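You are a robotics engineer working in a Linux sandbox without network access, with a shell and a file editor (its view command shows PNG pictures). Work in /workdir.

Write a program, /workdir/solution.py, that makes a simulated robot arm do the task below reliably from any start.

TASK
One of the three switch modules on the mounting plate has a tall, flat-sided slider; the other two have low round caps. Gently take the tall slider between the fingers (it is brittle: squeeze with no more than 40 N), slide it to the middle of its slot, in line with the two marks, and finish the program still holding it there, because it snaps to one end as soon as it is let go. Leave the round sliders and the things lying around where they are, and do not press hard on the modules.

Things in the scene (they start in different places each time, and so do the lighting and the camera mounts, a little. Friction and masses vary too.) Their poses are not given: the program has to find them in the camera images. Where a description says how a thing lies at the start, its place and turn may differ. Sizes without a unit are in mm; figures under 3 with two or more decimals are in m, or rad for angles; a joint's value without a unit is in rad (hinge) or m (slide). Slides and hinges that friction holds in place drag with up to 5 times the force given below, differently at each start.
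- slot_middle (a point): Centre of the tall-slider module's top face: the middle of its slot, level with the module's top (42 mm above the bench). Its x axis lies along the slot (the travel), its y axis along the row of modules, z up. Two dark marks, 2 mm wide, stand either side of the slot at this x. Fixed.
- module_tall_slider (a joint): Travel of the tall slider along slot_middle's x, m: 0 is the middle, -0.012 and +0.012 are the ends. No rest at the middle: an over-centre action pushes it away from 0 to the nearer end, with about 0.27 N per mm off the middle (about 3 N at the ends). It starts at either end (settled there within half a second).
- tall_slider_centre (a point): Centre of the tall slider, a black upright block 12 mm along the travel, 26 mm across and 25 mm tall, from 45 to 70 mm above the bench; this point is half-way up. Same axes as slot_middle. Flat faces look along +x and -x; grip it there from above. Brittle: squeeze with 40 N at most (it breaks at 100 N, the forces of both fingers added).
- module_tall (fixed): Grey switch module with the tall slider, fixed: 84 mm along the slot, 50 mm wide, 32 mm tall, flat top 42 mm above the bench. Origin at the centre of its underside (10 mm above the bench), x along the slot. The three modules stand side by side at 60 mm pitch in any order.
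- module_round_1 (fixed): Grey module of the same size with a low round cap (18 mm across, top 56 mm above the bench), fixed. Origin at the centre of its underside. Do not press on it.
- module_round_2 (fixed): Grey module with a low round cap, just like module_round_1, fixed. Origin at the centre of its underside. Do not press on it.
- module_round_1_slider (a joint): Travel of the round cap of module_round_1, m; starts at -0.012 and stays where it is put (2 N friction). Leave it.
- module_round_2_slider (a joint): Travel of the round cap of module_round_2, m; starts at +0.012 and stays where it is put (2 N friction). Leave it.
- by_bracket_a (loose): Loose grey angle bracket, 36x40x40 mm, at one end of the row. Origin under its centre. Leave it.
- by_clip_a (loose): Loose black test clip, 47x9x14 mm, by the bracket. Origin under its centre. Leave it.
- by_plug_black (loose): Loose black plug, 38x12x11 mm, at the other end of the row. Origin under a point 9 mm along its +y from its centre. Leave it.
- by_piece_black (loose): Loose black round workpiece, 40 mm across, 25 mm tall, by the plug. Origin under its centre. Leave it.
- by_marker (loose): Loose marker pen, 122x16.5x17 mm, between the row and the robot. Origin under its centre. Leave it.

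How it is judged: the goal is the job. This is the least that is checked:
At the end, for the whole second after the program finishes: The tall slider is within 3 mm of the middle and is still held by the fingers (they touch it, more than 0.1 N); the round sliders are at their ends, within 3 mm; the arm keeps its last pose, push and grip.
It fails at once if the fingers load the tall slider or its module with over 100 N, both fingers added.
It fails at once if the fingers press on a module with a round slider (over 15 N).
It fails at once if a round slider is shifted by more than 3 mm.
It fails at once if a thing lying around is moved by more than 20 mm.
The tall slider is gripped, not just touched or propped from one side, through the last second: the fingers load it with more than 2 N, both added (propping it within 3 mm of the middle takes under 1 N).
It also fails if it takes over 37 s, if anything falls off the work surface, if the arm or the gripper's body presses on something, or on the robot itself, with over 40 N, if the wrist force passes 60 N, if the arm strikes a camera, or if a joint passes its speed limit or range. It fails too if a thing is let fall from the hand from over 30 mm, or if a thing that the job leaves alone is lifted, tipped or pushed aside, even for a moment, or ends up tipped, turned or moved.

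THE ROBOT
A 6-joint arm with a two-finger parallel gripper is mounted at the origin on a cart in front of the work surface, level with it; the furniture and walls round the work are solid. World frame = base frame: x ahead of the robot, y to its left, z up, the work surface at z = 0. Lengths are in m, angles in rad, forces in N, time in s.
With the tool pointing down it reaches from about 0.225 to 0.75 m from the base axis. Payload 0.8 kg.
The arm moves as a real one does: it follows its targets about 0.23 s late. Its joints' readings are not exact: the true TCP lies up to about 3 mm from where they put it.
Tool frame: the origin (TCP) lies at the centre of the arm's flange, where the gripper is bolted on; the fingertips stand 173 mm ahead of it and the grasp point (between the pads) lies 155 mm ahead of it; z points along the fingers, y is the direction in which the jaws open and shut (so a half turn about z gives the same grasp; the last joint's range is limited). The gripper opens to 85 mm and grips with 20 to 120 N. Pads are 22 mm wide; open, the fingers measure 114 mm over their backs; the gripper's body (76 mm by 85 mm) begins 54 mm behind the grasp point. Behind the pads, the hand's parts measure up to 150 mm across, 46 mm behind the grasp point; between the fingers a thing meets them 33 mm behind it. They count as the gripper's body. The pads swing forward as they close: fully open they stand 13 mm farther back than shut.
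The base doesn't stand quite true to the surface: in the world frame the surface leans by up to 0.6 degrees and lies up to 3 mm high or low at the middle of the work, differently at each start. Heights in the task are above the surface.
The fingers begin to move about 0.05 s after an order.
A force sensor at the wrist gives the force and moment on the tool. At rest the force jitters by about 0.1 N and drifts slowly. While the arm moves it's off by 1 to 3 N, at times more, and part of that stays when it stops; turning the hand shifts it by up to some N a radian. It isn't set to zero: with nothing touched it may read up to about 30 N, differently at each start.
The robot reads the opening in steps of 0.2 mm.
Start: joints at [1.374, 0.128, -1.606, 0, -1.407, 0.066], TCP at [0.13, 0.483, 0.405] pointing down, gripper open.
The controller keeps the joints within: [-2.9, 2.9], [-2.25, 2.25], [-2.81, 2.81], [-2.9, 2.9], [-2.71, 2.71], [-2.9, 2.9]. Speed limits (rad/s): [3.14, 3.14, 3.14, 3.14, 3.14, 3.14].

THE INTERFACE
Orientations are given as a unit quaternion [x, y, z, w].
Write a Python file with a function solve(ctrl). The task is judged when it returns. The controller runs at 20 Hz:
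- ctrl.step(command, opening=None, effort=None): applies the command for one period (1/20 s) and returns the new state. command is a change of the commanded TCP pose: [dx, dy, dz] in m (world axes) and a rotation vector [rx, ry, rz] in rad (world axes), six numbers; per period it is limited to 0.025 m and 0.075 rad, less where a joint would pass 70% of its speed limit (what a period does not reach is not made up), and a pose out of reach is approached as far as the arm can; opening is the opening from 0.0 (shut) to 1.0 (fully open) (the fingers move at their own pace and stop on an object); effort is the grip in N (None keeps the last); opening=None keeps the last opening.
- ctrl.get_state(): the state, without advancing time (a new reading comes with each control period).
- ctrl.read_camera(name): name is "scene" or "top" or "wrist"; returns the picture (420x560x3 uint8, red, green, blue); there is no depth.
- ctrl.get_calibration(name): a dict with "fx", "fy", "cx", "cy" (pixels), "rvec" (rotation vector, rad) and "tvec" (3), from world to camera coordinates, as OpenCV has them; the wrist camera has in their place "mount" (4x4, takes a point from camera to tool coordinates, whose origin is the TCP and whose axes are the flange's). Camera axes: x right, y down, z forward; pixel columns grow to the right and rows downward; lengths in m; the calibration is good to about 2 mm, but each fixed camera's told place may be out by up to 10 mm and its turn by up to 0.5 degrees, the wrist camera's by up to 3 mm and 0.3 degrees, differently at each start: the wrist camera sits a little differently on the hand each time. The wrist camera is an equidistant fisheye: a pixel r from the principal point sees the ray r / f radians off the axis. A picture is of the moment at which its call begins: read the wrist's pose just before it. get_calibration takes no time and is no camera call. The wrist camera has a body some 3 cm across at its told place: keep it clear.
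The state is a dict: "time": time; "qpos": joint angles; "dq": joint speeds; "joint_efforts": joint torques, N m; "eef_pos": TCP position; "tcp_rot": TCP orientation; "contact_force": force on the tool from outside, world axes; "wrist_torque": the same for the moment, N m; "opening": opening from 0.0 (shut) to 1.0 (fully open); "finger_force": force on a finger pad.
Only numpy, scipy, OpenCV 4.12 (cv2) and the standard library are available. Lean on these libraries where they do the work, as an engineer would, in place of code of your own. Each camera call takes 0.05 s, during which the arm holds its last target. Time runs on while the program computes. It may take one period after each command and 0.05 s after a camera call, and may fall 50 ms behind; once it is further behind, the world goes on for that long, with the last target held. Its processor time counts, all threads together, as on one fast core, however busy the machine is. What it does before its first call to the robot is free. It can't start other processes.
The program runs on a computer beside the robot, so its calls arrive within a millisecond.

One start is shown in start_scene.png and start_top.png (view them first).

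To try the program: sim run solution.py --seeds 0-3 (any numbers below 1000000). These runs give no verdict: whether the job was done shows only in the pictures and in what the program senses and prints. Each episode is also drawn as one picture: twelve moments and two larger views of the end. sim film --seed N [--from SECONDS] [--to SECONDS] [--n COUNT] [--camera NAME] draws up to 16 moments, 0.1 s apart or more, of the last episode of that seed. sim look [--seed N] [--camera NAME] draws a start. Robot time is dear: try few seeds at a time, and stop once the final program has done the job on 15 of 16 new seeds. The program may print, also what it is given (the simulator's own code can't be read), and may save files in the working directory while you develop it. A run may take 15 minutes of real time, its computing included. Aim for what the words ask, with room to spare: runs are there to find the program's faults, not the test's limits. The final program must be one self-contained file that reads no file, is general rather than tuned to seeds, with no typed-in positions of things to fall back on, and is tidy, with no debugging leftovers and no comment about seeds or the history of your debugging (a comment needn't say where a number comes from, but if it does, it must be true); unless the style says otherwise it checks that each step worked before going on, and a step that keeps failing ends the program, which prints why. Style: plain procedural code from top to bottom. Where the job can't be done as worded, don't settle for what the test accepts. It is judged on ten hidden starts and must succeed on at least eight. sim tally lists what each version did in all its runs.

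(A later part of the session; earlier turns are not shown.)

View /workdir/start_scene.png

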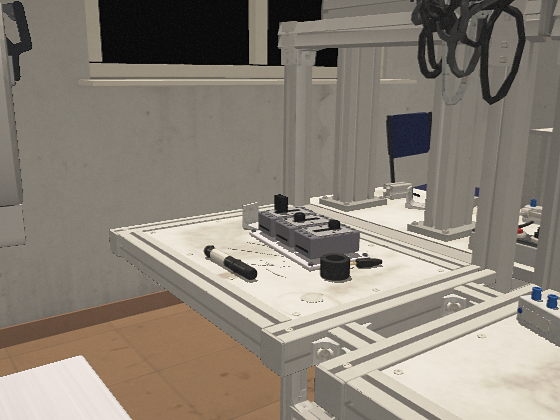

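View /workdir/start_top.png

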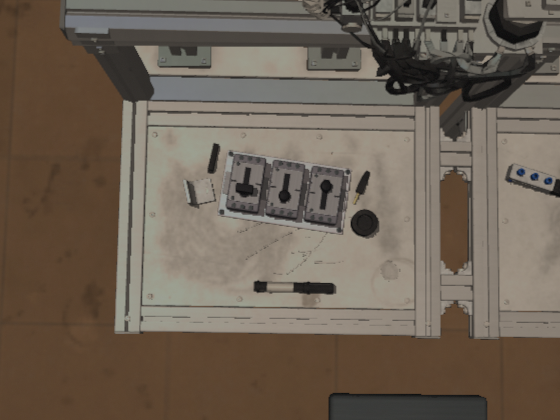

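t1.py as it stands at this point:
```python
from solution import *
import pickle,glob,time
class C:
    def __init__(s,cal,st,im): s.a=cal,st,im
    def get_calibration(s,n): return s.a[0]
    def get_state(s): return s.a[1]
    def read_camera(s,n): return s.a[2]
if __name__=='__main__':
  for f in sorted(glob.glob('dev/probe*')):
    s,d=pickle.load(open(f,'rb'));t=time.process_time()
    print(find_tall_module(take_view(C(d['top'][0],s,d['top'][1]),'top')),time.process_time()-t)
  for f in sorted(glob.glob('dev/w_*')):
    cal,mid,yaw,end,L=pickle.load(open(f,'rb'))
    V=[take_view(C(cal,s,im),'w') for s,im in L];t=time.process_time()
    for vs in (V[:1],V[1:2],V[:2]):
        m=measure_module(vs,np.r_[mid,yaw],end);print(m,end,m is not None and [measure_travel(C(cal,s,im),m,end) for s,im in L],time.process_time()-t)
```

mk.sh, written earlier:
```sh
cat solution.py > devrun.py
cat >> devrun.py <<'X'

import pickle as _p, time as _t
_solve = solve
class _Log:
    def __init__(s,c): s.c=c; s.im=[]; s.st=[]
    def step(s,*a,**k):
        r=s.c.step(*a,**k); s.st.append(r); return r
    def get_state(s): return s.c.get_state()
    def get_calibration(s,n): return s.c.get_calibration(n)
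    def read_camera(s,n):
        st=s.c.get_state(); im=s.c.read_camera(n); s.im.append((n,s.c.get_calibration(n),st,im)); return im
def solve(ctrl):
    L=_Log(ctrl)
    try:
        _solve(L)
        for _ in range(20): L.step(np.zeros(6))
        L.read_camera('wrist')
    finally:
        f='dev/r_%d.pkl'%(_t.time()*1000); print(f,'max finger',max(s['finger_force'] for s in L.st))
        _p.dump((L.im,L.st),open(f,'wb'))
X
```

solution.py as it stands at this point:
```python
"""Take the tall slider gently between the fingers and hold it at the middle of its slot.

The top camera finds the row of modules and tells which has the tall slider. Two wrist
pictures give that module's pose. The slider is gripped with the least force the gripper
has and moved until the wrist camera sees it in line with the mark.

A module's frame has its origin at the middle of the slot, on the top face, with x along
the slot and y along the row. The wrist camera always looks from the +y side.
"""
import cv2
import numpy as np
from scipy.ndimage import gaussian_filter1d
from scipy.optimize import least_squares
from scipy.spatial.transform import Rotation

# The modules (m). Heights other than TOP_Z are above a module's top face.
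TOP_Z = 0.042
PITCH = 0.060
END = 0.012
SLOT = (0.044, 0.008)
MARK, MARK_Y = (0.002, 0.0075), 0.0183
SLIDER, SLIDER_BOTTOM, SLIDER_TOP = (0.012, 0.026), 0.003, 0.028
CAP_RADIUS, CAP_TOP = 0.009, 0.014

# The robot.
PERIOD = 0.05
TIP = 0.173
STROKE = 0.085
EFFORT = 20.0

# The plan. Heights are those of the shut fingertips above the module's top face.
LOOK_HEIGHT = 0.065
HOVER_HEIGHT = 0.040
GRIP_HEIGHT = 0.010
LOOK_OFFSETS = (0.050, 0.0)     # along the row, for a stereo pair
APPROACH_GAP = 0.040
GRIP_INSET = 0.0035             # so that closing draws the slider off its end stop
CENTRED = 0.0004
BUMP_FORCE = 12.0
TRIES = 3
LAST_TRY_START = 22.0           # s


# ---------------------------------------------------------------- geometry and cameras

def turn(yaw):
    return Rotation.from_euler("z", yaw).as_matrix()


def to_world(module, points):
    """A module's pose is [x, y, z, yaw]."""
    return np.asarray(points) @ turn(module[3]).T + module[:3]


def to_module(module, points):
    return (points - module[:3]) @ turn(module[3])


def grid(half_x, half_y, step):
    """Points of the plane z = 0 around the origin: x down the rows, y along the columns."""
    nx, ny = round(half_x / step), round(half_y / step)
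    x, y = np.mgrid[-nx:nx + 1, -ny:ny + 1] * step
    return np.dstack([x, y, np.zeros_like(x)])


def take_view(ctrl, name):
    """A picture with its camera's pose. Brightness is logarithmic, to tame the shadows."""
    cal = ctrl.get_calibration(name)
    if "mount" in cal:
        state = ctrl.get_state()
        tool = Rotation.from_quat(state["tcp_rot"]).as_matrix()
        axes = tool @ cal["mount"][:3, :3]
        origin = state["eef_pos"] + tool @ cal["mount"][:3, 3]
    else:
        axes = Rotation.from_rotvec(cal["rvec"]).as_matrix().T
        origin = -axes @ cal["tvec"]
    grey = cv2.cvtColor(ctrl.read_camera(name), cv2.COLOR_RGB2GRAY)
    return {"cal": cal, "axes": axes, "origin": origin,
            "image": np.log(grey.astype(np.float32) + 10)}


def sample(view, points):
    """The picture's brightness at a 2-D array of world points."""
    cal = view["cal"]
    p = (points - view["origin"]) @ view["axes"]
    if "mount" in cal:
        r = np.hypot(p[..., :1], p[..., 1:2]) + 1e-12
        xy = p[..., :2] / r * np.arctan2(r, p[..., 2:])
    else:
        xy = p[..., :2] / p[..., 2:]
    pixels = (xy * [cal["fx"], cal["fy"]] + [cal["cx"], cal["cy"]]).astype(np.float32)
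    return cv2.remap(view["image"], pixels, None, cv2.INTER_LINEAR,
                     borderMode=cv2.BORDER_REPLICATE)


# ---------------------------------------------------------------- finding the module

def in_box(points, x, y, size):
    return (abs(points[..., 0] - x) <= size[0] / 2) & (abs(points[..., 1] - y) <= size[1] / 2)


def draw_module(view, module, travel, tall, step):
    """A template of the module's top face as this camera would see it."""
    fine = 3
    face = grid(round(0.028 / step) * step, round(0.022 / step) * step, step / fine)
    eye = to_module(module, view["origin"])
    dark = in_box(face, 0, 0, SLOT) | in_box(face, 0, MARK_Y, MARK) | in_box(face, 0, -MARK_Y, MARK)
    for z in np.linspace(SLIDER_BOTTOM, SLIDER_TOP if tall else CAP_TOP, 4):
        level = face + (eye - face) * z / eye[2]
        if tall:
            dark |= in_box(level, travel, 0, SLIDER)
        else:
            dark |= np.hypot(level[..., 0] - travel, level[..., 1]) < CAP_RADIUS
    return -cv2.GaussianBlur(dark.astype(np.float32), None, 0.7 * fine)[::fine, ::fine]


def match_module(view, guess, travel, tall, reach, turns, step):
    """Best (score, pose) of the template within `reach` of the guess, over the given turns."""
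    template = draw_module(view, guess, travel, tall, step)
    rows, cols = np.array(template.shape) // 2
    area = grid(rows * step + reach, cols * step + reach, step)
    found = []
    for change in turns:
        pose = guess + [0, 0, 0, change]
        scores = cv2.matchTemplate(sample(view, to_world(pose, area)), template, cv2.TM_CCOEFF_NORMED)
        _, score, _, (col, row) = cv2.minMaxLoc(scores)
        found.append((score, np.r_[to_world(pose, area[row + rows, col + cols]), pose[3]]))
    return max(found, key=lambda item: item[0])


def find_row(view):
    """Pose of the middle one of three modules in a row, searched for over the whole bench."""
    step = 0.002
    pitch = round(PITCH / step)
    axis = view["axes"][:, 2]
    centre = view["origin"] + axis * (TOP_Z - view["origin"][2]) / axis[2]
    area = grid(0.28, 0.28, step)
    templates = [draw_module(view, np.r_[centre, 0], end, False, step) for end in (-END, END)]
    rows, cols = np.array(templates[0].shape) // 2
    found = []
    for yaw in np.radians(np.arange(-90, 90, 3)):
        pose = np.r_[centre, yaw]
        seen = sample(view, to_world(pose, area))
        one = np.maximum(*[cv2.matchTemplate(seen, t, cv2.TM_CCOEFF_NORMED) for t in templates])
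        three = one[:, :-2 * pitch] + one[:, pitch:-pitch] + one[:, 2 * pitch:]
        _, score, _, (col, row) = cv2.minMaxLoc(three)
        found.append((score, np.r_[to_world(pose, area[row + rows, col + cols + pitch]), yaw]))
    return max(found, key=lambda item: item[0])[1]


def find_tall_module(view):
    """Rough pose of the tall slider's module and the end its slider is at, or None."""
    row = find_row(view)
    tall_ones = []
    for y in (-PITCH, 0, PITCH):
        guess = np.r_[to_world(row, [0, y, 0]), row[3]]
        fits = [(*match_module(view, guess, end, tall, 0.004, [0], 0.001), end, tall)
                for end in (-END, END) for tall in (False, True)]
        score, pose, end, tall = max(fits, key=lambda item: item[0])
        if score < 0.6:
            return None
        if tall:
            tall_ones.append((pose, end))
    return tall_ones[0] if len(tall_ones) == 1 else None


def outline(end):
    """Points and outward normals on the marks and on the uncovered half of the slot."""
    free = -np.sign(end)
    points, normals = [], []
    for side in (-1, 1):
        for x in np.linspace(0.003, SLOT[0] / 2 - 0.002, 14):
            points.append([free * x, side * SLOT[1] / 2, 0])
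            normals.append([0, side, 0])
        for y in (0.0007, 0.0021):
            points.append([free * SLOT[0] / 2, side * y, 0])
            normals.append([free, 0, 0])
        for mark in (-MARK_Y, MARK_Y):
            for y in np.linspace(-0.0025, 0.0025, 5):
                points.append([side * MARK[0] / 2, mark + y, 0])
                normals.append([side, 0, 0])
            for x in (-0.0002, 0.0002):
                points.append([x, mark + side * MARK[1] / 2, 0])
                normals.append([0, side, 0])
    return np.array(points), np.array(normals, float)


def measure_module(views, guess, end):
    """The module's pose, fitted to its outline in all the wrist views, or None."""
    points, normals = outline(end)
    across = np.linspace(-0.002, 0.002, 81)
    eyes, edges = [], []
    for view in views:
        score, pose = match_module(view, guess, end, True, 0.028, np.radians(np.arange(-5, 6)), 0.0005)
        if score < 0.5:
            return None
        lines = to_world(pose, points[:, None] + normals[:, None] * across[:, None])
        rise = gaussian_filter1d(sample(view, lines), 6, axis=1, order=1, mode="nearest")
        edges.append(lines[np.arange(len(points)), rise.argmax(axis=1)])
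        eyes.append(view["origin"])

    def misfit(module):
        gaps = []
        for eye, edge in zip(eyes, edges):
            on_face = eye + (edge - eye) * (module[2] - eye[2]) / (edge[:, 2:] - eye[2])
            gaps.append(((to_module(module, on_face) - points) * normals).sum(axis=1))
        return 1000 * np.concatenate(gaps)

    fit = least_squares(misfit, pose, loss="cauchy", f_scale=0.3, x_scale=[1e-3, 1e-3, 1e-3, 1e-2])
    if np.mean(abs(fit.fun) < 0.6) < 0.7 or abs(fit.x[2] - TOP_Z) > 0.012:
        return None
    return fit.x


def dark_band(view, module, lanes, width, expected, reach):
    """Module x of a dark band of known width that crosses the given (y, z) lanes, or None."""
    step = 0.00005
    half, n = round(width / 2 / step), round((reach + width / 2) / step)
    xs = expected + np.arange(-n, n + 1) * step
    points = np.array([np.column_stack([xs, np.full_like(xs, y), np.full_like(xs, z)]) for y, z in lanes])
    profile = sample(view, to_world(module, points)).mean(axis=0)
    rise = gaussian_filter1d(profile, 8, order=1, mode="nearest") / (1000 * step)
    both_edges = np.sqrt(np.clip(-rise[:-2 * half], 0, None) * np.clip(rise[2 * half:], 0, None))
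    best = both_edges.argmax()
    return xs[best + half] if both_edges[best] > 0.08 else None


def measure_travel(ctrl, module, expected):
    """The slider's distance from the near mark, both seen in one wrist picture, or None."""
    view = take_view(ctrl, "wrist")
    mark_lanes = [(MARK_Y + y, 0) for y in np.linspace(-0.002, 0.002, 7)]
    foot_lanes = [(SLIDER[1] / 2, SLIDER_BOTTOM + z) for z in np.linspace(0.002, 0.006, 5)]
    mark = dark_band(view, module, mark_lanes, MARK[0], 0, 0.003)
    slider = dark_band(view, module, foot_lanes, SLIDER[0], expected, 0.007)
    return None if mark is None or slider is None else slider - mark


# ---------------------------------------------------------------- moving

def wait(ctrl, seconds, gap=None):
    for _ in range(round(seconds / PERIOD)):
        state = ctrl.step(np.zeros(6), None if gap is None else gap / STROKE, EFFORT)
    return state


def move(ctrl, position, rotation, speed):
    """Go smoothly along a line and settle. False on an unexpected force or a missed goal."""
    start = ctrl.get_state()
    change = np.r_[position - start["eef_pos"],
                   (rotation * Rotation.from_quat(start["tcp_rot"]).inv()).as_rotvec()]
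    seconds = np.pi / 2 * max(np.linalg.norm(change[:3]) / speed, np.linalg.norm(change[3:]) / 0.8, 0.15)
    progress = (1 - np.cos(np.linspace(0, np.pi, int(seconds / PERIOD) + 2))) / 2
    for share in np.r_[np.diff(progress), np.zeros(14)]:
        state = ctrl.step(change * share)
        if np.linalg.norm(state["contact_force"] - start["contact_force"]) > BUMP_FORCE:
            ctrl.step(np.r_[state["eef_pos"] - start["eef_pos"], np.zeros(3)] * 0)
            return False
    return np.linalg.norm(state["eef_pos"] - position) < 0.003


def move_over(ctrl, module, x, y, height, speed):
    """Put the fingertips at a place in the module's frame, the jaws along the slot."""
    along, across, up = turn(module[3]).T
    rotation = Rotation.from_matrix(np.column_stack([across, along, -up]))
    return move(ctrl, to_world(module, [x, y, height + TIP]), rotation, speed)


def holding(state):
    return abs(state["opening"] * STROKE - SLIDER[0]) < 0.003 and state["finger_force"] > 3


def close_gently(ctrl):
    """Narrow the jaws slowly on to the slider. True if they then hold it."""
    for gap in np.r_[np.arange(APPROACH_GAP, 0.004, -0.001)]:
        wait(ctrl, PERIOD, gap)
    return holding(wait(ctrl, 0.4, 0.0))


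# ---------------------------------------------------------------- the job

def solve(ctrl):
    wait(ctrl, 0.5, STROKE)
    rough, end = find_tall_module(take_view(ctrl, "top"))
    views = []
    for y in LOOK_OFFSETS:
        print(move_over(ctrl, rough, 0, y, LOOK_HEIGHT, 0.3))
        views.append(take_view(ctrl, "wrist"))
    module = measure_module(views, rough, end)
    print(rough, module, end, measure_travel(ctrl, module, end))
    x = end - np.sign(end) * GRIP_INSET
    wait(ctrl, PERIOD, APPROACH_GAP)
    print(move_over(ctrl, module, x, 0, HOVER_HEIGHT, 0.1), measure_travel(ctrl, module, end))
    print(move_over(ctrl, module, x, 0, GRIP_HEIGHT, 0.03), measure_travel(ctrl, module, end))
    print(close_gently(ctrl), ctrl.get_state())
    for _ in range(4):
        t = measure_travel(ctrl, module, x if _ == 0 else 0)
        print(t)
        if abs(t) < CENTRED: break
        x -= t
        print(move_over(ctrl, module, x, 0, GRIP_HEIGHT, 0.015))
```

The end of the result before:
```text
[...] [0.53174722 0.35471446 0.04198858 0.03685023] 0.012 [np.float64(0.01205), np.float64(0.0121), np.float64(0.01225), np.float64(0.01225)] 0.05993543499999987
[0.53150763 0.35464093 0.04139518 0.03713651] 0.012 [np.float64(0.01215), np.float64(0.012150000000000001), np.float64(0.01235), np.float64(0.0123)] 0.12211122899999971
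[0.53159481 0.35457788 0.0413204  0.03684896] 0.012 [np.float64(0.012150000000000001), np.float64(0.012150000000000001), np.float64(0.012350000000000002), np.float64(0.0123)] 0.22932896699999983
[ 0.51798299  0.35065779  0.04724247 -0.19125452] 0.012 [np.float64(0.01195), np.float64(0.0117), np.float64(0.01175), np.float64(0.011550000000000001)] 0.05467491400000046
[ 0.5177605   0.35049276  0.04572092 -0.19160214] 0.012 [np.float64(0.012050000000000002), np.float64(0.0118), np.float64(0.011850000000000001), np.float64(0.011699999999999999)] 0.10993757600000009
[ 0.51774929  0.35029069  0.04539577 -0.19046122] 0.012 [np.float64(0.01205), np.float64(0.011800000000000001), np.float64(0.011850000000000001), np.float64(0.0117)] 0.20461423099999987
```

```bash
cd /workdir; python - <<'E'
s=open('solution.py').read()
s=s[:s.index('# ---------------------------------------------------------------- moving')]
s=s.replace("LAST_TRY_START = 22.0           # s\n","CORRECTIONS = 5\nLAST_RETRY = 23.0               # s: no time for a fresh grip after this\n")
s+='''# ---------------------------------------------------------------- moving

def wait(ctrl, seconds, gap=None):
    """Hold the arm still, setting the jaws to `gap` if it is given."""
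    for _ in range(round(seconds / PERIOD)):
        state = ctrl.step(np.zeros(6), None if gap is None else gap / STROKE, EFFORT)
    return state


def pose_change(state, position, rotation):
    """The command that leads from the state's TCP pose to the given one."""
    now = Rotation.from_quat(state["tcp_rot"])
    return np.r_[position - state["eef_pos"], (rotation * now.inv()).as_rotvec()]


def move(ctrl, position, rotation, speed):
    """Go smoothly along a line and settle. False on an unexpected force or a missed goal."""
    start = ctrl.get_state()
    change = pose_change(start, position, rotation)
    seconds = np.pi / 2 * max(np.linalg.norm(change[:3]) / speed, np.linalg.norm(change[3:]) / TURN_SPEED, 0.15)
    progress = (1 - np.cos(np.linspace(0, np.pi, int(seconds / PERIOD) + 2))) / 2
    unsent = change
    for share in np.r_[np.diff(progress), np.zeros(round(SETTLE / PERIOD))]:
        state = ctrl.step(change * share)
        unsent = unsent - change * share
        if np.linalg.norm(state["contact_force"] - start["contact_force"]) > BUMP_FORCE:
            # The target runs ahead of the arm: take it back to where the arm is.
            lead = pose_change(state, position, rotation) - unsent
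            for _ in range(3):
                ctrl.step(-lead / 3)
            wait(ctrl, SETTLE)
            return False
    return np.linalg.norm(state["eef_pos"] - position) < 0.003


def move_over(ctrl, module, x, y, height, speed):
    """Put the fingertips at a place in the module's frame, with the jaws along the slot."""
    along, across, up = turn(module[3]).T
    rotation = Rotation.from_matrix(np.column_stack([across, along, -up]))
    return move(ctrl, to_world(module, [x, y, height + TIP]), rotation, speed)


def holding(state):
    return abs(state["opening"] * STROKE - SLIDER[0]) < 0.003 and state["finger_force"] > 3


def close_gently(ctrl):
    """Narrow the jaws slowly on to the slider. True if they then hold it."""
    for gap in np.arange(APPROACH_GAP, SLIDER[0] / 2, -0.001):
        wait(ctrl, PERIOD, gap)
    return holding(wait(ctrl, 0.5, 0.0))


# ---------------------------------------------------------------- the job

def solve(ctrl):
    # Find the tall slider's module from above, once the slider has settled at an end.
    for _ in range(TRIES):
        wait(ctrl, 0.5, STROKE)
        found = find_tall_module(take_view(ctrl, "top"))
        if found is not None:
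            break
    else:
        print("Stopped: the top camera shows no row of three modules with one tall slider.")
        return
    rough, end = found

    # Measure it with the wrist camera. The slider must show up at the end it was seen at.
    for attempt in range(TRIES):
        views = []
        for y in LOOK_OFFSETS:
            if not move_over(ctrl, rough, 0, y, LOOK_HEIGHT + 0.015 * attempt, 0.3):
                print("Stopped: the arm could not get above the module.")
                return
            views.append(take_view(ctrl, "wrist"))
        module = measure_module(views, rough, end)
        travel = None if module is None else measure_travel(views[-1], module, end)
        if travel is not None and abs(travel - end) < 0.002:
            break
    else:
        print("Stopped: the wrist camera could not make out the module and its tall slider.")
        return

    # Come down astride the slider and grip it, a little higher at each new attempt.
    x = end - np.sign(end) * GRIP_INSET
    for attempt in range(TRIES):
        height = GRIP_HEIGHT + 0.003 * attempt
        wait(ctrl, PERIOD, APPROACH_GAP)
        if (move_over(ctrl, module, x, GRIP_Y, HOVER_HEIGHT, 0.08)
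                and move_over(ctrl, module, x, GRIP_Y, height, 0.03) and close_gently(ctrl)):
            break
        print("The grip failed: letting go.")
        if wait(ctrl, 0.5, APPROACH_GAP)["time"] > LAST_RETRY or attempt == TRIES - 1:
            move_over(ctrl, module, x, GRIP_Y, HOVER_HEIGHT, 0.08)
            print("Stopped: could not grip the slider.")
            return

    # Slide until the camera sees the slider in line with the mark.
    travel = measure_travel(take_view(ctrl, "wrist"), module, x)
    for _ in range(CORRECTIONS):
        x = 0.0 if travel is None else x - travel
        if abs(x) > MAX_HAND_OFFSET:
            print("Stopped: the slider's measured place does not agree with the hand's.")
            return
        if not move_over(ctrl, module, x, GRIP_Y, height, 0.015):
            print("Stopped: the slider does not move freely.")
            return
        if not holding(ctrl.get_state()):
            print("Stopped: the slider has slipped from the fingers.")
            return
        travel = measure_travel(take_view(ctrl, "wrist"), module, 0)
        if travel is not None and abs(travel) < CENTRED:
            print(f"Holding the slider {1000 * travel:+.1f} mm from the marks, "
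                  f"with {ctrl.get_state()['finger_force']:.0f} N on a pad.")
            return
    print("Stopped, still holding the slider: could not see it in line with the marks.")
'''
s=s.replace('''def measure_travel(ctrl, module, expected):
    """The slider's distance from the near mark, both seen in one wrist picture, or None."""
    view = take_view(ctrl, "wrist")
''','''def measure_travel(view, module, expected):
    """The slider's distance from the near mark, both seen in one wrist picture, or None."""
''')
s=s.replace("EFFORT = 20.0\n","EFFORT = 20.0                   # N: the least the gripper has\nTURN_SPEED = 0.8\nSETTLE = 0.7\n")
s=s.replace("CENTRED = 0.0004\n","GRIP_Y = -0.001                 # leaves the slider's foot in the camera's sight\nMAX_HAND_OFFSET = 0.007         # between the jaws and where the wrist camera puts them\nCENTRED = 0.0005\n")
open('solution.py','w').write(s)
E
cat > show.py <<'E'
from solution import *
from t1 import C
import pickle,glob,sys
T=[]
for f in sorted(glob.glob('dev/r_*'))[-int(sys.argv[1]):]:
    im,st=pickle.load(open(f,'rb'))
    V=[take_view(C(c,s,i),n) for n,c,s,i in im]
    rough,end=find_tall_module(V[0]); m=measure_module(V[1:3],rough,end)
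    tr=[measure_travel(v,m,e) for v,e in zip(V[2:],[end,end*.7]+[0]*9)]
    F=np.array([s['contact_force'] for s in st]);F-=F[0]
    print(f[-10:],(1000*m[:3]).round(1),np.degrees(m[3]).round(1),'rough err',(1000*(rough-m)[:2]).round(),np.degrees(rough-m)[3].round(1),[t if t is None else round(1000*float(t),2) for t in tr],'hand x',(1000*to_module(m,st[-1]['eef_pos'])[0]).round(1),'gap',round(st[-1]['opening']*85,1),'F',F[-1].round(1),'t',round(st[-1]['time'],1))
    u=im[-1][3];p=project_c=None
    T.append(cv2.resize((255*(u[170:330,170:350]/255.)**.6).astype('u1'),None,fx=2.5,fy=2.5,interpolation=cv2.INTER_CUBIC))
    if len(sys.argv)>2:
        for s in st[-95::2]: print(round(s['time'],2),round(s['opening']*85,1),round(s['finger_force'],1),(s['contact_force']-st[0]['contact_force']).round(1),(1000*to_module(m,s['eef_pos'])).round(1))
while len(T)%4: T.append(T[0]*0)
cv2.imwrite('dev/t.png',np.vstack([np.hstack(T[i:i+4]) for i in range(0,len(T),4)])[...,::-1])
E
sh mk.sh; sim run devrun.py --seeds 0-3; python show.py 1 v; python show.py 4
```

View /workdir/dev/t.png

```text
seed 0: ran (16.05 s, 0.5 s of it while the program computed)
  peaks (forces smoothed over 0.04 s; joint_speed as a share of its limit): {'wrist_N': 5.89, 'joint_speed': 0.23}
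  printed:
    Holding the slider -0.1 mm from the marks, with 20 N on a pad.
    dev/r_1799221920044.pkl max finger 20.164567530155182
seed 1: ran (16.02 s, 0.47 s of it while the program computed)
  peaks (forces smoothed over 0.04 s; joint_speed as a share of its limit): {'wrist_N': 6.52, 'joint_speed': 0.33}
  printed:
    Holding the slider -0.3 mm from the marks, with 19 N on a pad.
    dev/r_1799221920855.pkl max finger 19.87521529197693
seed 2: ran (16.44 s, 0.64 s of it while the program computed)
  peaks (forces smoothed over 0.04 s; joint_speed as a share of its limit): {'wrist_N': 6.81, 'joint_speed': 0.21}
  printed:
    Holding the slider -0.1 mm from the marks, with 20 N on a pad.
    dev/r_1799221919968.pkl max finger 20.406634211540222
seed 3: ran (17.11 s, 0.51 s of it while the program computed)
  peaks (forces smoothed over 0.04 s; joint_speed as a share of its limit): {'wrist_N': 5.38, 'joint_speed': 0.22}
  printed:
    Holding the slider +0.2 mm from the marks, with 19 N on a pad.
    dev/r_1799221922160.pkl max finger 20.086523294448853
seed 0 drawn, picture: /workdir/pics/film_14_0.png
seed 1 drawn, picture: /workdir/pics/film_14_1.png
seed 2 drawn, picture: /workdir/pics/film_14_2.png
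seed 3 drawn, picture: /workdir/pics/film_14_3.png
4 run
922160.pkl [472.7 245.3  40.7] -4.7 rough err [ 1. -7.] 1.7 [11.8, 9.95, -1.25, 0.7, 0.2, -0.15] hand x -1.0 gap 11.5 F [ 0.2  5.  -1.8] t 15.8
10.86 11.5 19.7 [ 2.2 -2.   1.7] [  8.8  -1.  183. ]
11.01 11.5 19.7 [ 2.3 -1.7  1.8] [  8.8  -1.  183. ]
11.11 11.5 19.7 [ 2.  -2.   1.9] [  8.8  -1.  183. ]
11.21 11.5 19.8 [ 2.4 -1.7  2.4] [  8.8  -1.  183. ]
11.31 11.5 19.8 [ 2.4 -0.4  2. ] [  8.3  -1.  183. ]
11.41 11.5 19.8 [ 2.1 -0.1  2.4] [  7.2  -1.  183. ]
11.51 11.5 19.9 [1.4 0.1 2.3] [  5.7  -0.9 183. ]
11.61 11.5 19.9 [1.1 0.2 2.8] [  4.1  -0.9 182.9]
11.71 11.5 20.0 [0.5 0.5 3.2] [  2.7  -0.9 182.9]
11.81 11.5 20.0 [-0.1  0.3  2.9] [  1.3  -0.9 182.9]
11.91 11.5 20.0 [0.3 0.1 3.3] [ 1.000e-01 -9.000e-01  1.829e+02]
12.01 11.5 20.1 [-0.1  0.3  3.4] [ -0.8  -0.9 182.9]
12.11 11.5 20.1 [-0.4  0.5  4. ] [ -1.4  -0.9 182.9]
12.21 11.5 20.0 [-0.7  0.8  3.9] [ -1.7  -0.9 182.9]
12.31 11.5 20.0 [-0.2  0.7  3.8] [ -1.8  -0.9 182.9]
12.41 11.5 20.0 [-0.3  0.5  3.7] [ -1.8  -0.9 182.9]
12.51 11.5 20.1 [-0.8  1.   3.7] [ -1.8  -0.9 182.9]
12.61 11.5 20.1 [-0.5  1.1  3.6] [ -1.8  -0.9 182.9]
12.71 11.5 20.1 [-0.5  0.9  3.5] [ -1.8  -0.9 182.9]
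12.86 11.5 20.1 [-0.3  0.9  3.6] [ -1.8  -0.9 182.9]
12.96 11.5 20.1 [-0.4  0.8  3.8] [ -1.8  -0.9 182.9]
13.06 11.5 20.0 [-0.6  0.8  3.1] [ -1.8  -0.9 182.9]
13.16 11.5 19.9 [-0.6  0.6  2.6] [ -1.4  -0.9 182.9]
13.26 11.5 19.9 [-0.5  0.3  2.2] [ -0.9  -0.9 182.9]
13.36 11.5 19.8 [-0.1  0.8  2.4] [ -0.6  -0.9 182.9]
13.46 11.5 19.8 [0.2 1.1 1.9] [ -0.4  -0.9 182.9]
13.56 11.5 19.8 [-0.1  1.3  1.4] [ -0.3  -1.  182.9]
13.66 11.5 19.8 [0.1 1.6 1.5] [ -0.3  -1.  182.9]
13.81 11.5 19.7 [-0.1  1.5  1.4] [ -0.2  -1.  182.9]
13.91 11.5 19.7 [0.2 1.9 1.2] [ -0.2  -1.  182.9]
14.01 11.5 19.7 [0.1 2.  1.1] [ -0.2  -1.  182.9]
14.11 11.5 19.7 [0.2 2.1 0.9] [ -0.2  -1.  182.9]
14.21 11.5 19.7 [0.1 2.3 1.1] [ -0.2  -1.  182.9]
14.31 11.5 19.6 [0.4 3.5 0.3] [ -0.3  -1.  182.9]
14.41 11.5 19.5 [ 0.5  4.5 -0.5] [ -0.4  -1.1 182.9]
14.51 11.5 19.5 [ 0.3  4.7 -0.6] [ -0.6  -1.1 182.9]
14.61 11.5 19.5 [ 0.4  4.7 -0.6] [ -0.7  -1.1 182.9]
14.71 11.5 19.5 [ 0.1  4.6 -1. ] [ -0.8  -1.1 182.9]
14.86 11.5 19.5 [ 0.3  4.3 -1.1] [ -0.8  -1.1 182.9]
14.96 11.5 19.5 [ 0.2  5.  -1.4] [ -0.8  -1.1 182.9]
15.06 11.5 19.5 [ 0.   4.8 -1.3] [ -0.9  -1.  182.9]
15.16 11.5 19.5 [ 0.1  4.9 -1.5] [ -0.9  -1.  182.9]
15.26 11.5 19.5 [ 0.   5.  -1.7] [ -0.9  -1.  182.9]
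15.36 11.5 19.5 [-0.   5.1 -1.6] [ -1.   -1.  182.9]
15.46 11.5 19.5 [ 0.   5.3 -1.8] [ -1.   -1.  182.9]
15.56 11.5 19.5 [ 0.2  5.1 -1.6] [ -1.   -1.  182.9]
15.66 11.5 19.5 [ 0.1  4.8 -1.6] [ -1.   -1.  182.9]
15.76 11.5 19.5 [ 0.2  5.  -1.8] [ -1.   -1.  182.9]
919968.pkl [531.3 354.3  40.7] 2.1 rough err [9. 6.] 0.9 [11.95, 10.45, -1.85, -0.1, -0.05] hand x -1.1 gap 11.5 F [-0.  -3.9  5.4] t 15.1
920044.pkl [500.  380.4  45.8] 6.6 rough err [6. 3.] -0.6 [12.0, 10.65, -2.1, -0.1, -0.05] hand x -1.1 gap 11.5 F [-0.5 -2.2  5.4] t 14.7
920855.pkl [515.7 355.1  42.5] 29.5 rough err [-6. 16.] 0.5 [-11.45, -10.25, 0.65, -0.35, -0.5] hand x 0.9 gap 11.5 F [ 2.9 -3.3 -4.3] t 14.7
922160.pkl [472.7 245.3  40.7] -4.7 rough err [ 1. -7.] 1.7 [11.8, 9.95, -1.25, 0.7, 0.2, -0.15] hand x -1.0 gap 11.5 F [ 0.2  5.  -1.8] t 15.8
```

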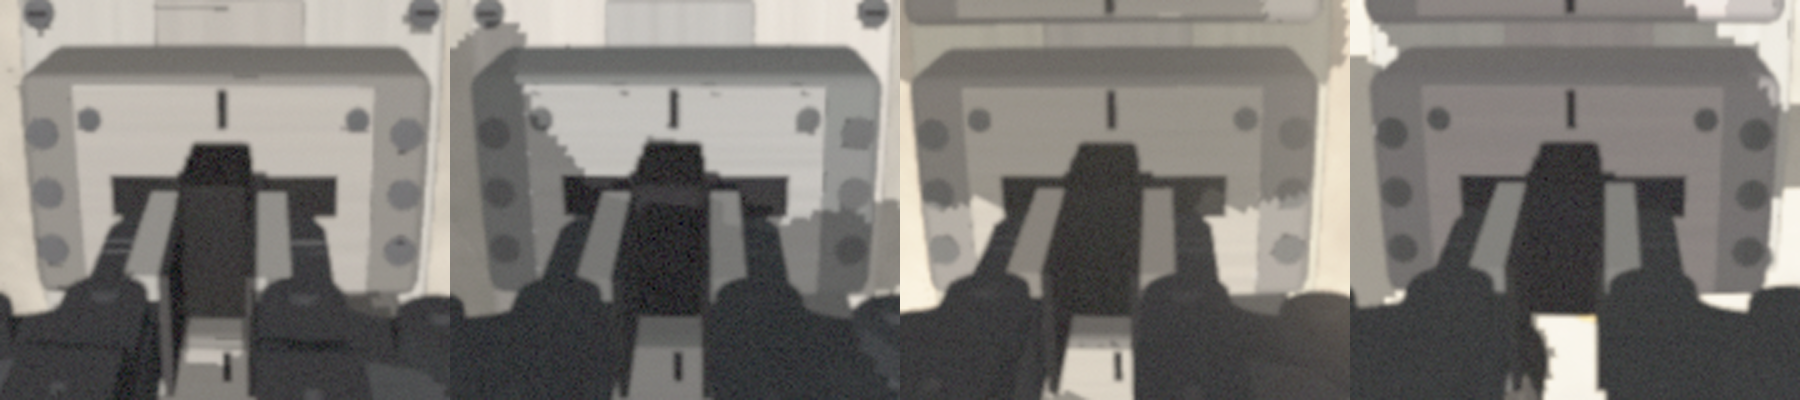

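```bash
cd /workdir; python - <<'E'
import pickle,glob,numpy as np
for f in sorted(glob.glob('dev/r_*'))[:2]:
    im,st=pickle.load(open(f,'rb'))
    i=next(i for i,s in enumerate(st) if s['finger_force']>.3)
    for s in st[i-6:i+26]: print(round(s['time'],2),round(s['opening']*85,1),round(s['finger_force'],1),(s['contact_force']-st[0]['contact_force']).round(1))
    print()
E
```

```text
9.89 22.0 0.0 [0.1 0.1 0.1]
9.94 21.0 0.0 [ 0.1 -0.3  0.4]
9.99 20.0 0.0 [0.1 0.  0.2]
10.04 19.0 0.0 [-0.   0.1  0.3]
10.09 18.0 0.0 [ 0.1 -0.2  0.3]
10.14 17.0 0.0 [0.1 0.  0.1]
10.19 16.0 0.8 [ 1.7 -2.   0.4]
10.24 15.1 1.4 [ 3.  -1.5 -0.1]
10.29 14.1 1.3 [ 2.6 -1.3 -0.2]
10.34 13.1 1.3 [ 2.5 -1.5  0.5]
10.39 12.1 1.2 [ 2.6 -1.3  0.4]
10.44 11.5 19.8 [ 3.3 -1.5  2. ]
10.49 11.5 19.9 [ 2.6 -1.6  2.2]
10.54 11.5 19.9 [ 2.7 -1.4  2.4]
10.59 11.5 19.9 [ 2.8 -1.5  2.7]
10.64 11.5 19.9 [ 2.8 -1.4  2.6]
10.69 11.5 19.9 [ 3.  -1.5  2.8]
10.74 11.5 19.9 [ 2.6 -1.2  2.4]
10.79 11.5 19.9 [ 2.7 -1.4  2.5]
10.84 11.5 19.9 [ 2.7 -1.5  2.5]
10.89 11.5 19.9 [ 2.9 -1.5  2.7]
10.94 11.5 19.9 [ 2.7 -1.4  2.5]
10.99 11.5 19.9 [ 3.2 -1.5  2.5]
11.04 11.5 19.9 [ 2.8 -1.2  2.6]
11.09 11.5 19.9 [ 2.8 -1.4  2.5]
11.19 11.5 19.9 [ 2.9 -1.6  2.5]
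11.24 11.5 19.9 [ 2.8 -1.5  2.6]
11.29 11.5 19.9 [ 2.8 -1.4  2.6]
11.34 11.5 19.9 [ 2.7 -1.4  2.3]
11.39 11.5 19.9 [ 2.6 -1.5  2.5]
11.44 11.5 20.0 [ 2.9 -1.4  3.1]
11.49 11.5 19.9 [2.8 0.2 2.4]

9.45 22.0 0.0 [-0.6  0.1 -0.1]
9.5 21.0 0.0 [-0.9  0.1 -0.1]
9.55 20.0 0.0 [-0.7  0.1  0. ]
9.6 19.0 0.0 [-0.6  0.   0.1]
9.65 18.0 0.0 [-0.7 -0.2  0.1]
9.7 17.0 0.0 [-0.7 -0.   0.1]
9.75 16.0 0.4 [-0.1 -0.8 -0.2]
9.8 15.1 1.4 [ 2.  -0.  -0.9]
9.85 14.1 1.3 [ 1.8  0.1 -0.1]
9.9 13.1 1.3 [ 1.6  0.2 -0.4]
9.95 12.1 1.2 [ 1.6 -0.   0.1]
10.0 11.5 19.6 [ 2.3 -0.1  1.6]
10.05 11.5 19.7 [ 1.8 -0.   1.9]
10.1 11.5 19.7 [ 1.9 -0.1  2.3]
10.15 11.5 19.7 [2.  0.1 2.1]
10.2 11.5 19.7 [ 1.9 -0.1  2.2]
10.25 11.5 19.7 [ 1.7 -0.   2.5]
10.3 11.5 19.7 [ 1.9 -0.1  2.3]
10.35 11.5 19.7 [ 2.  -0.1  2.2]
10.4 11.5 19.7 [1.9 0.  2.2]
10.45 11.5 19.7 [1.9 0.1 2.1]
10.5 11.5 19.7 [2.  0.1 2.4]
10.55 11.5 19.7 [2.  0.1 2.2]
10.6 11.5 19.7 [2.2 0.1 2.5]
10.65 11.5 19.7 [2.  0.1 2.3]
10.75 11.5 19.7 [1.6 0.2 2.2]
10.8 11.5 19.7 [1.9 0.1 2.1]
10.85 11.5 19.7 [1.9 0.1 2.1]
10.9 11.5 19.7 [2.  0.1 2.4]
10.95 11.5 19.7 [1.9 0.  2.3]
11.0 11.5 19.7 [2.2 0.2 2.3]
11.05 11.5 19.7 [2.2 1.  2.4]
```

```bash
cd /workdir; sed -i 's/end, True, 0.028, np.radians/end, True, 0.030, np.radians/' solution.py; sh mk.sh
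sed 's/and move_over(ctrl, module, x, GRIP_Y, height, 0.03)/and move_over(ctrl, module, x, GRIP_Y, height - (0.014 if attempt == 0 else 0), 0.03)/' devrun.py > bump.py; sim run bump.py --seeds 6; python show.py 1
```

```text
seed 6: ran (15.41 s, 0.71 s of it while the program computed)
  peaks (forces smoothed over 0.04 s; joint_speed as a share of its limit): {'wrist_N': 23.49, 'joint_speed': 0.28}
  printed:
    Stopped: the slider does not move freely.
    dev/r_1799221974177.pkl max finger 27.054348600286175
seed 6 drawn, picture: /workdir/pics/film_15_6.png
1 run
974177.pkl [485.4 367.4  46.3] 13.6 rough err [-1. -2.] 1.4 [-11.55, -9.3, None] hand x -9.0 gap 11.7 F [-9.9 -3.8 15.5] t 14.1
```

```bash
cd /workdir; python - <<'E'
s=open('solution.py').read()
s=s.replace('''    """Narrow the jaws slowly on to the slider. True if they then hold it."""
    for gap in np.arange(APPROACH_GAP, SLIDER[0] / 2, -0.001):
        wait(ctrl, PERIOD, gap)
''','''    """Narrow the jaws slowly on to the slider. True if they hold it and met nothing else."""
    start = ctrl.get_state()
    for gap in np.arange(APPROACH_GAP, SLIDER[0] / 2, -0.001):
        if bumped(start, wait(ctrl, PERIOD, gap)):
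            return False
''')
s=s.replace('''if np.linalg.norm(state["contact_force"] - start["contact_force"]) > BUMP_FORCE:''','if bumped(start, state):')
s=s.replace('''def pose_change(''','''def bumped(start, state):
    return np.linalg.norm(state["contact_force"] - start["contact_force"]) > BUMP_FORCE


def pose_change(''')
s=s.replace('''        if wait(ctrl, 0.5, APPROACH_GAP)["time"] > LAST_RETRY or attempt == TRIES - 1:
''','''        state = wait(ctrl, 0.5, APPROACH_GAP)
        if state["time"] > LAST_RETRY or attempt == TRIES - 1:
''')
open('solution.py','w').write(s)
E
sh mk.sh
sed 's/and move_over(ctrl, module, x, GRIP_Y, height, 0.03)/and move_over(ctrl, module, x, GRIP_Y, height - (0.014 if attempt == 0 else 0), 0.03)/' devrun.py > bump.py; sim run bump.py --seeds 6; sim run devrun.py --seeds 10-13; python show.py 5
```

View /workdir/dev/t.png

```text
seed 6: ran (20.8 s, 0.4 s of it while the program computed)
  peaks (forces smoothed over 0.04 s; joint_speed as a share of its limit): {'wrist_N': 17.96, 'joint_speed': 0.28}
  printed:
    The grip failed: letting go.
    Holding the slider -0.2 mm from the marks, with 19 N on a pad.
    dev/r_1799222007139.pkl max finger 19.532032012939453
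seed 6 drawn, picture: /workdir/pics/film_16_6.png
1 run
seed 10: ran (16.22 s, 0.72 s of it while the program computed)
  peaks (forces smoothed over 0.04 s; joint_speed as a share of its limit): {'wrist_N': 8.47, 'joint_speed': 0.19}
  printed:
    Stopped: the slider does not move freely.
    dev/r_1799222027054.pkl max finger 20.163211226463318
seed 11: ran (16.53 s, 0.63 s of it while the program computed)
  peaks (forces smoothed over 0.04 s; joint_speed as a share of its limit): {'wrist_N': 6.62, 'joint_speed': 0.2}
  printed:
    Holding the slider -0.2 mm from the marks, with 20 N on a pad.
    dev/r_1799222026488.pkl max finger 20.434890389442444
seed 12: ran (16.0 s, 0.7 s of it while the program computed)
  peaks (forces smoothed over 0.04 s; joint_speed as a share of its limit): {'wrist_N': 6.03, 'joint_speed': 0.26}
  printed:
    Holding the slider +0.1 mm from the marks, with 20 N on a pad.
    dev/r_1799222027044.pkl max finger 20.110058784484863
seed 13: ran (16.55 s, 0.6 s of it while the program computed)
  peaks (forces smoothed over 0.04 s; joint_speed as a share of its limit): {'wrist_N': 7.12, 'joint_speed': 0.17}
  printed:
    Holding the slider +0.2 mm from the marks, with 20 N on a pad.
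    dev/r_1799222027684.pkl max finger 20.319615304470062
seed 10 drawn, picture: /workdir/pics/film_20_10.png
seed 11 drawn, picture: /workdir/pics/film_20_11.png
seed 12 drawn, picture: /workdir/pics/film_20_12.png
seed 13 drawn, picture: /workdir/pics/film_20_13.png
4 run
007139.pkl [485.4 367.3  46.2] 13.7 rough err [-1. -2.] 1.3 [-11.6, -7.6, 1.0, -0.2, -0.25] hand x -1.7 gap 11.3 F [-1.9  5.  -4.3] t 19.4
026488.pkl [472.4 229.1  38.3] -9.4 rough err [-12.   3.] 0.4 [11.65, 10.85, -1.8, -0.2, -0.2] hand x -1.7 gap 11.5 F [-0.4 -3.   5.8] t 15.2
027044.pkl [450.9 288.   45.1] 4.9 rough err [1. 8.] 1.1 [11.95, 9.45, -2.0, 0.05, 0.05] hand x 0.0 gap 11.5 F [ 0.1 -1.7  5.4] t 14.7
027054.pkl [537.7 361.5  42.1] -17.6 rough err [3. 6.] -0.4 [-11.55, -10.6, 1.95] hand x 2.8 gap 11.5 F [ 2.1  5.2 -5.9] t 14.9
027684.pkl [503.3 289.6  42.7] -11.1 rough err [8. 7.] -0.9 [11.95, 11.5, -2.25, 0.2, 0.2] hand x -1.8 gap 11.5 F [-0.  -2.5  6.2] t 15.2
```

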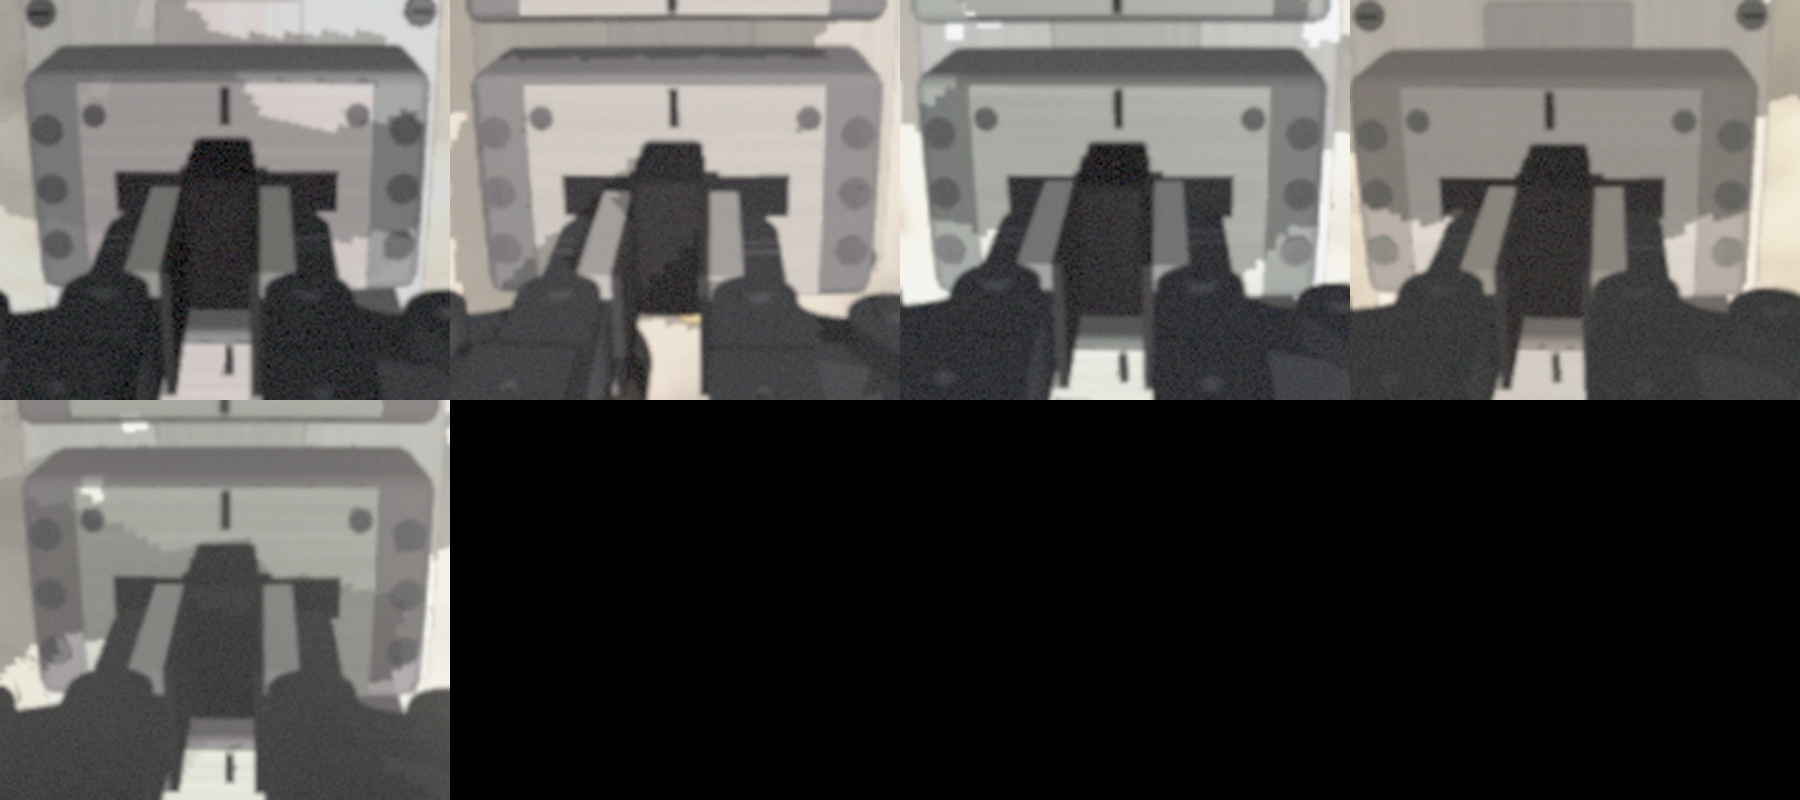

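```bash
cd /workdir; python - <<'E'
import pickle,glob,numpy as np
np.set_printoptions(suppress=True)
im,st=pickle.load(open('dev/r_1799222027054.pkl','rb'))
i=next(i for i,s in enumerate(st) if s['finger_force']>.3)
for s in st[i-2::2]: print(round(s['time'],2),round(s['opening']*85,1),round(s['finger_force'],1),(s['contact_force']-st[0]['contact_force']).round(1),(1000*s['eef_pos']).round(2))
E
```

```text
10.32 17.0 0.0 [-0.2 -0.2  0.1] [529.29 363.12 225.04]
10.43 15.1 0.7 [-1.5 -0.6  1.1] [529.06 363.27 224.95]
10.53 13.1 1.3 [-3.2 -0.7  2. ] [528.76 363.49 224.86]
10.62 11.5 20.1 [-3.2 -1.   3.9] [528.71 363.53 224.89]
10.72 11.5 20.1 [-3.2 -0.5  4.4] [528.71 363.52 224.89]
10.82 11.5 20.1 [-3.3 -1.   4.6] [528.71 363.52 224.89]
10.93 11.5 20.1 [-3.6 -0.6  4.6] [528.71 363.53 224.89]
11.03 11.5 20.1 [-3.5 -0.4  4.4] [528.71 363.52 224.89]
11.12 11.5 20.1 [-3.2 -0.8  4.6] [528.71 363.53 224.89]
11.22 11.5 20.1 [-3.6 -0.8  4.5] [528.71 363.53 224.89]
11.38 11.5 20.1 [-3.2 -0.7  4.2] [528.71 363.53 224.89]
11.47 11.5 20.1 [-3.4 -0.5  4.6] [528.71 363.52 224.89]
11.57 11.5 20.1 [-3.3 -0.5  4.4] [528.71 363.53 224.89]
11.68 11.5 20.2 [-3.8 -1.4  4.9] [528.77 363.53 224.89]
11.78 11.5 20.1 [-3.1 -1.1  4.4] [529.51 363.32 224.89]
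11.88 11.5 20.0 [-3.  -1.2  3.8] [530.82 362.84 224.88]
11.97 11.5 19.9 [-2.3 -0.9  2.5] [532.27 362.3  224.87]
12.07 11.5 19.8 [-1.6  0.5  1.7] [533.75 361.78 224.86]
12.18 11.5 19.7 [-1.1  0.5  1.3] [535.19 361.28 224.85]
12.28 11.5 19.6 [-0.2  0.4 -0.1] [536.53 360.83 224.85]
12.38 11.5 19.5 [ 0.   1.4 -0.5] [537.71 360.44 224.84]
12.47 11.5 19.5 [ 0.4  1.9 -1.5] [538.67 360.12 224.84]
12.57 11.5 19.5 [ 0.8  2.2 -2.3] [539.34 359.91 224.84]
12.68 11.5 19.5 [ 1.3  2.8 -3. ] [539.69 359.8  224.85]
12.78 11.5 19.4 [ 1.4  3.1 -3.9] [539.81 359.77 224.85]
12.88 11.5 19.4 [ 1.4  3.6 -4.3] [539.83 359.77 224.86]
12.97 11.5 19.4 [ 1.5  4.2 -4.8] [539.83 359.78 224.86]
13.07 11.5 19.4 [ 1.7  4.5 -5.9] [539.84 359.78 224.87]
13.18 11.5 19.4 [ 1.5  4.7 -6.1] [539.86 359.76 224.87]
13.28 11.5 19.4 [ 1.8  5.1 -6.2] [539.94 359.74 224.87]
13.38 11.5 19.5 [ 2.   5.4 -6.1] [540.01 359.72 224.87]
13.47 11.5 19.5 [ 2.1  5.2 -6.2] [540.06 359.7  224.87]
13.57 11.5 19.5 [ 2.1  5.4 -5.9] [540.1  359.68 224.87]
13.68 11.5 19.5 [ 1.7  5.2 -5.9] [540.12 359.67 224.87]
13.78 11.5 19.5 [ 2.1  5.1 -5.9] [540.12 359.67 224.87]
13.88 11.5 19.5 [ 2.   5.2 -5.9] [540.13 359.67 224.87]
13.97 11.5 19.5 [ 2.2  5.3 -6. ] [540.13 359.67 224.87]
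14.07 11.5 19.5 [ 1.9  5.1 -5.8] [540.13 359.67 224.87]
14.18 11.5 19.5 [ 2.   5.3 -5.9] [540.13 359.67 224.87]
14.28 11.5 19.5 [ 2.   5.2 -5.8] [540.13 359.67 224.87]
14.38 11.5 19.5 [ 1.9  5.  -6.1] [540.13 359.67 224.87]
14.47 11.5 19.5 [ 2.1  5.3 -6. ] [540.13 359.67 224.87]
14.57 11.5 19.5 [ 1.9  5.  -6. ] [540.13 359.67 224.87]
14.68 11.5 19.5 [ 2.1  5.1 -6.2] [540.13 359.67 224.87]
14.78 11.5 19.5 [ 1.8  5.1 -6.1] [540.13 359.67 224.87]
14.88 11.5 19.5 [ 2.1  5.2 -5.9] [540.13 359.67 224.87]
```

```bash
cd /workdir; python - <<'E'
s=open('solution.py').read()
def rep(a,b):
    global s
    assert a in s,a
    s=s.replace(a,b)
rep("BUMP_FORCE = 12.0\n","GAIN = 0.8                      # the fingers flex less as the slider nears the middle\nBUMP_FORCE = 12.0               # N of change at the wrist, with the hand free\nJAM_FORCE = 25.0                # the same, with the hand guided by the slider\n")
rep('''def bumped(start, state):
    return np.linalg.norm(state["contact_force"] - start["contact_force"]) > BUMP_FORCE''','''def force_change(start, state):
    return np.linalg.norm(state["contact_force"] - start["contact_force"])''')
rep("if bumped(start, state):","if force_change(start, state) > force_limit:")
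rep("if bumped(start, wait(ctrl, PERIOD, gap)):","if force_change(start, wait(ctrl, PERIOD, gap)) > BUMP_FORCE:")
rep("def move(ctrl, position, rotation, speed):","def move(ctrl, position, rotation, speed, force_limit):")
rep("height, speed):","height, speed, force_limit=BUMP_FORCE):")
rep("TIP]), rotation, speed)","TIP]), rotation, speed, force_limit)")
rep("height, 0.015):","height, 0.015, JAM_FORCE):")
rep("else x - travel","else x - GAIN * travel")
open('solution.py','w').write(s)
E
sim run solution.py --seeds 100-107
```

```text
seed 100: ran (13.81 s, 0.51 s of it while the program computed)
  peaks (forces smoothed over 0.04 s; joint_speed as a share of its limit): {'wrist_N': 6.09, 'joint_speed': 0.18}
  printed:
    Holding the slider -0.3 mm from the marks, with 20 N on a pad.
seed 101: ran (15.62 s, 0.42 s of it while the program computed)
  peaks (forces smoothed over 0.04 s; joint_speed as a share of its limit): {'wrist_N': 12.4, 'joint_speed': 0.21}
  printed:
    Holding the slider -0.1 mm from the marks, with 19 N on a pad.
seed 102: ran (13.52 s, 0.53 s of it while the program computed)
  peaks (forces smoothed over 0.04 s; joint_speed as a share of its limit): {'wrist_N': 5.49, 'joint_speed': 0.26}
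  printed:
    Holding the slider -0.5 mm from the marks, with 21 N on a pad.
seed 103: ran (16.12 s, 0.57 s of it while the program computed)
  peaks (forces smoothed over 0.04 s; joint_speed as a share of its limit): {'wrist_N': 6.51, 'joint_speed': 0.22}
  printed:
    Holding the slider -0.1 mm from the marks, with 20 N on a pad.
seed 104: ran (15.67 s, 0.52 s of it while the program computed)
  peaks (forces smoothed over 0.04 s; joint_speed as a share of its limit): {'wrist_N': 15.92, 'joint_speed': 0.17}
  printed:
    Holding the slider -0.2 mm from the marks, with 19 N on a pad.
seed 105: ran (14.45 s, 0.4 s of it while the program computed)
  peaks (forces smoothed over 0.04 s; joint_speed as a share of its limit): {'wrist_N': 10.35, 'joint_speed': 0.18}
  printed:
    Holding the slider -0.3 mm from the marks, with 19 N on a pad.
seed 106: ran (13.65 s, 0.45 s of it while the program computed)
  peaks (forces smoothed over 0.04 s; joint_speed as a share of its limit): {'wrist_N': 7.75, 'joint_speed': 0.2}
  printed:
    Holding the slider -0.3 mm from the marks, with 19 N on a pad.
seed 107: ran (15.8 s, 0.55 s of it while the program computed)
  peaks (forces smoothed over 0.04 s; joint_speed as a share of its limit): {'wrist_N': 16.89, 'joint_speed': 0.27}
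  printed:
    Holding the slider -0.1 mm from the marks, with 19 N on a pad.
seed 100 drawn, picture: /workdir/pics/film_28_100.png
seed 101 drawn, picture: /workdir/pics/film_28_101.png
seed 102 drawn, picture: /workdir/pics/film_28_102.png
seed 103 drawn, picture: /workdir/pics/film_28_103.png
seed 104 drawn, picture: /workdir/pics/film_28_104.png
seed 105 drawn, picture: /workdir/pics/film_28_105.png
seed 106 drawn, picture: /workdir/pics/film_28_106.png
seed 107 drawn, picture: /workdir/pics/film_28_107.png
8 run
```

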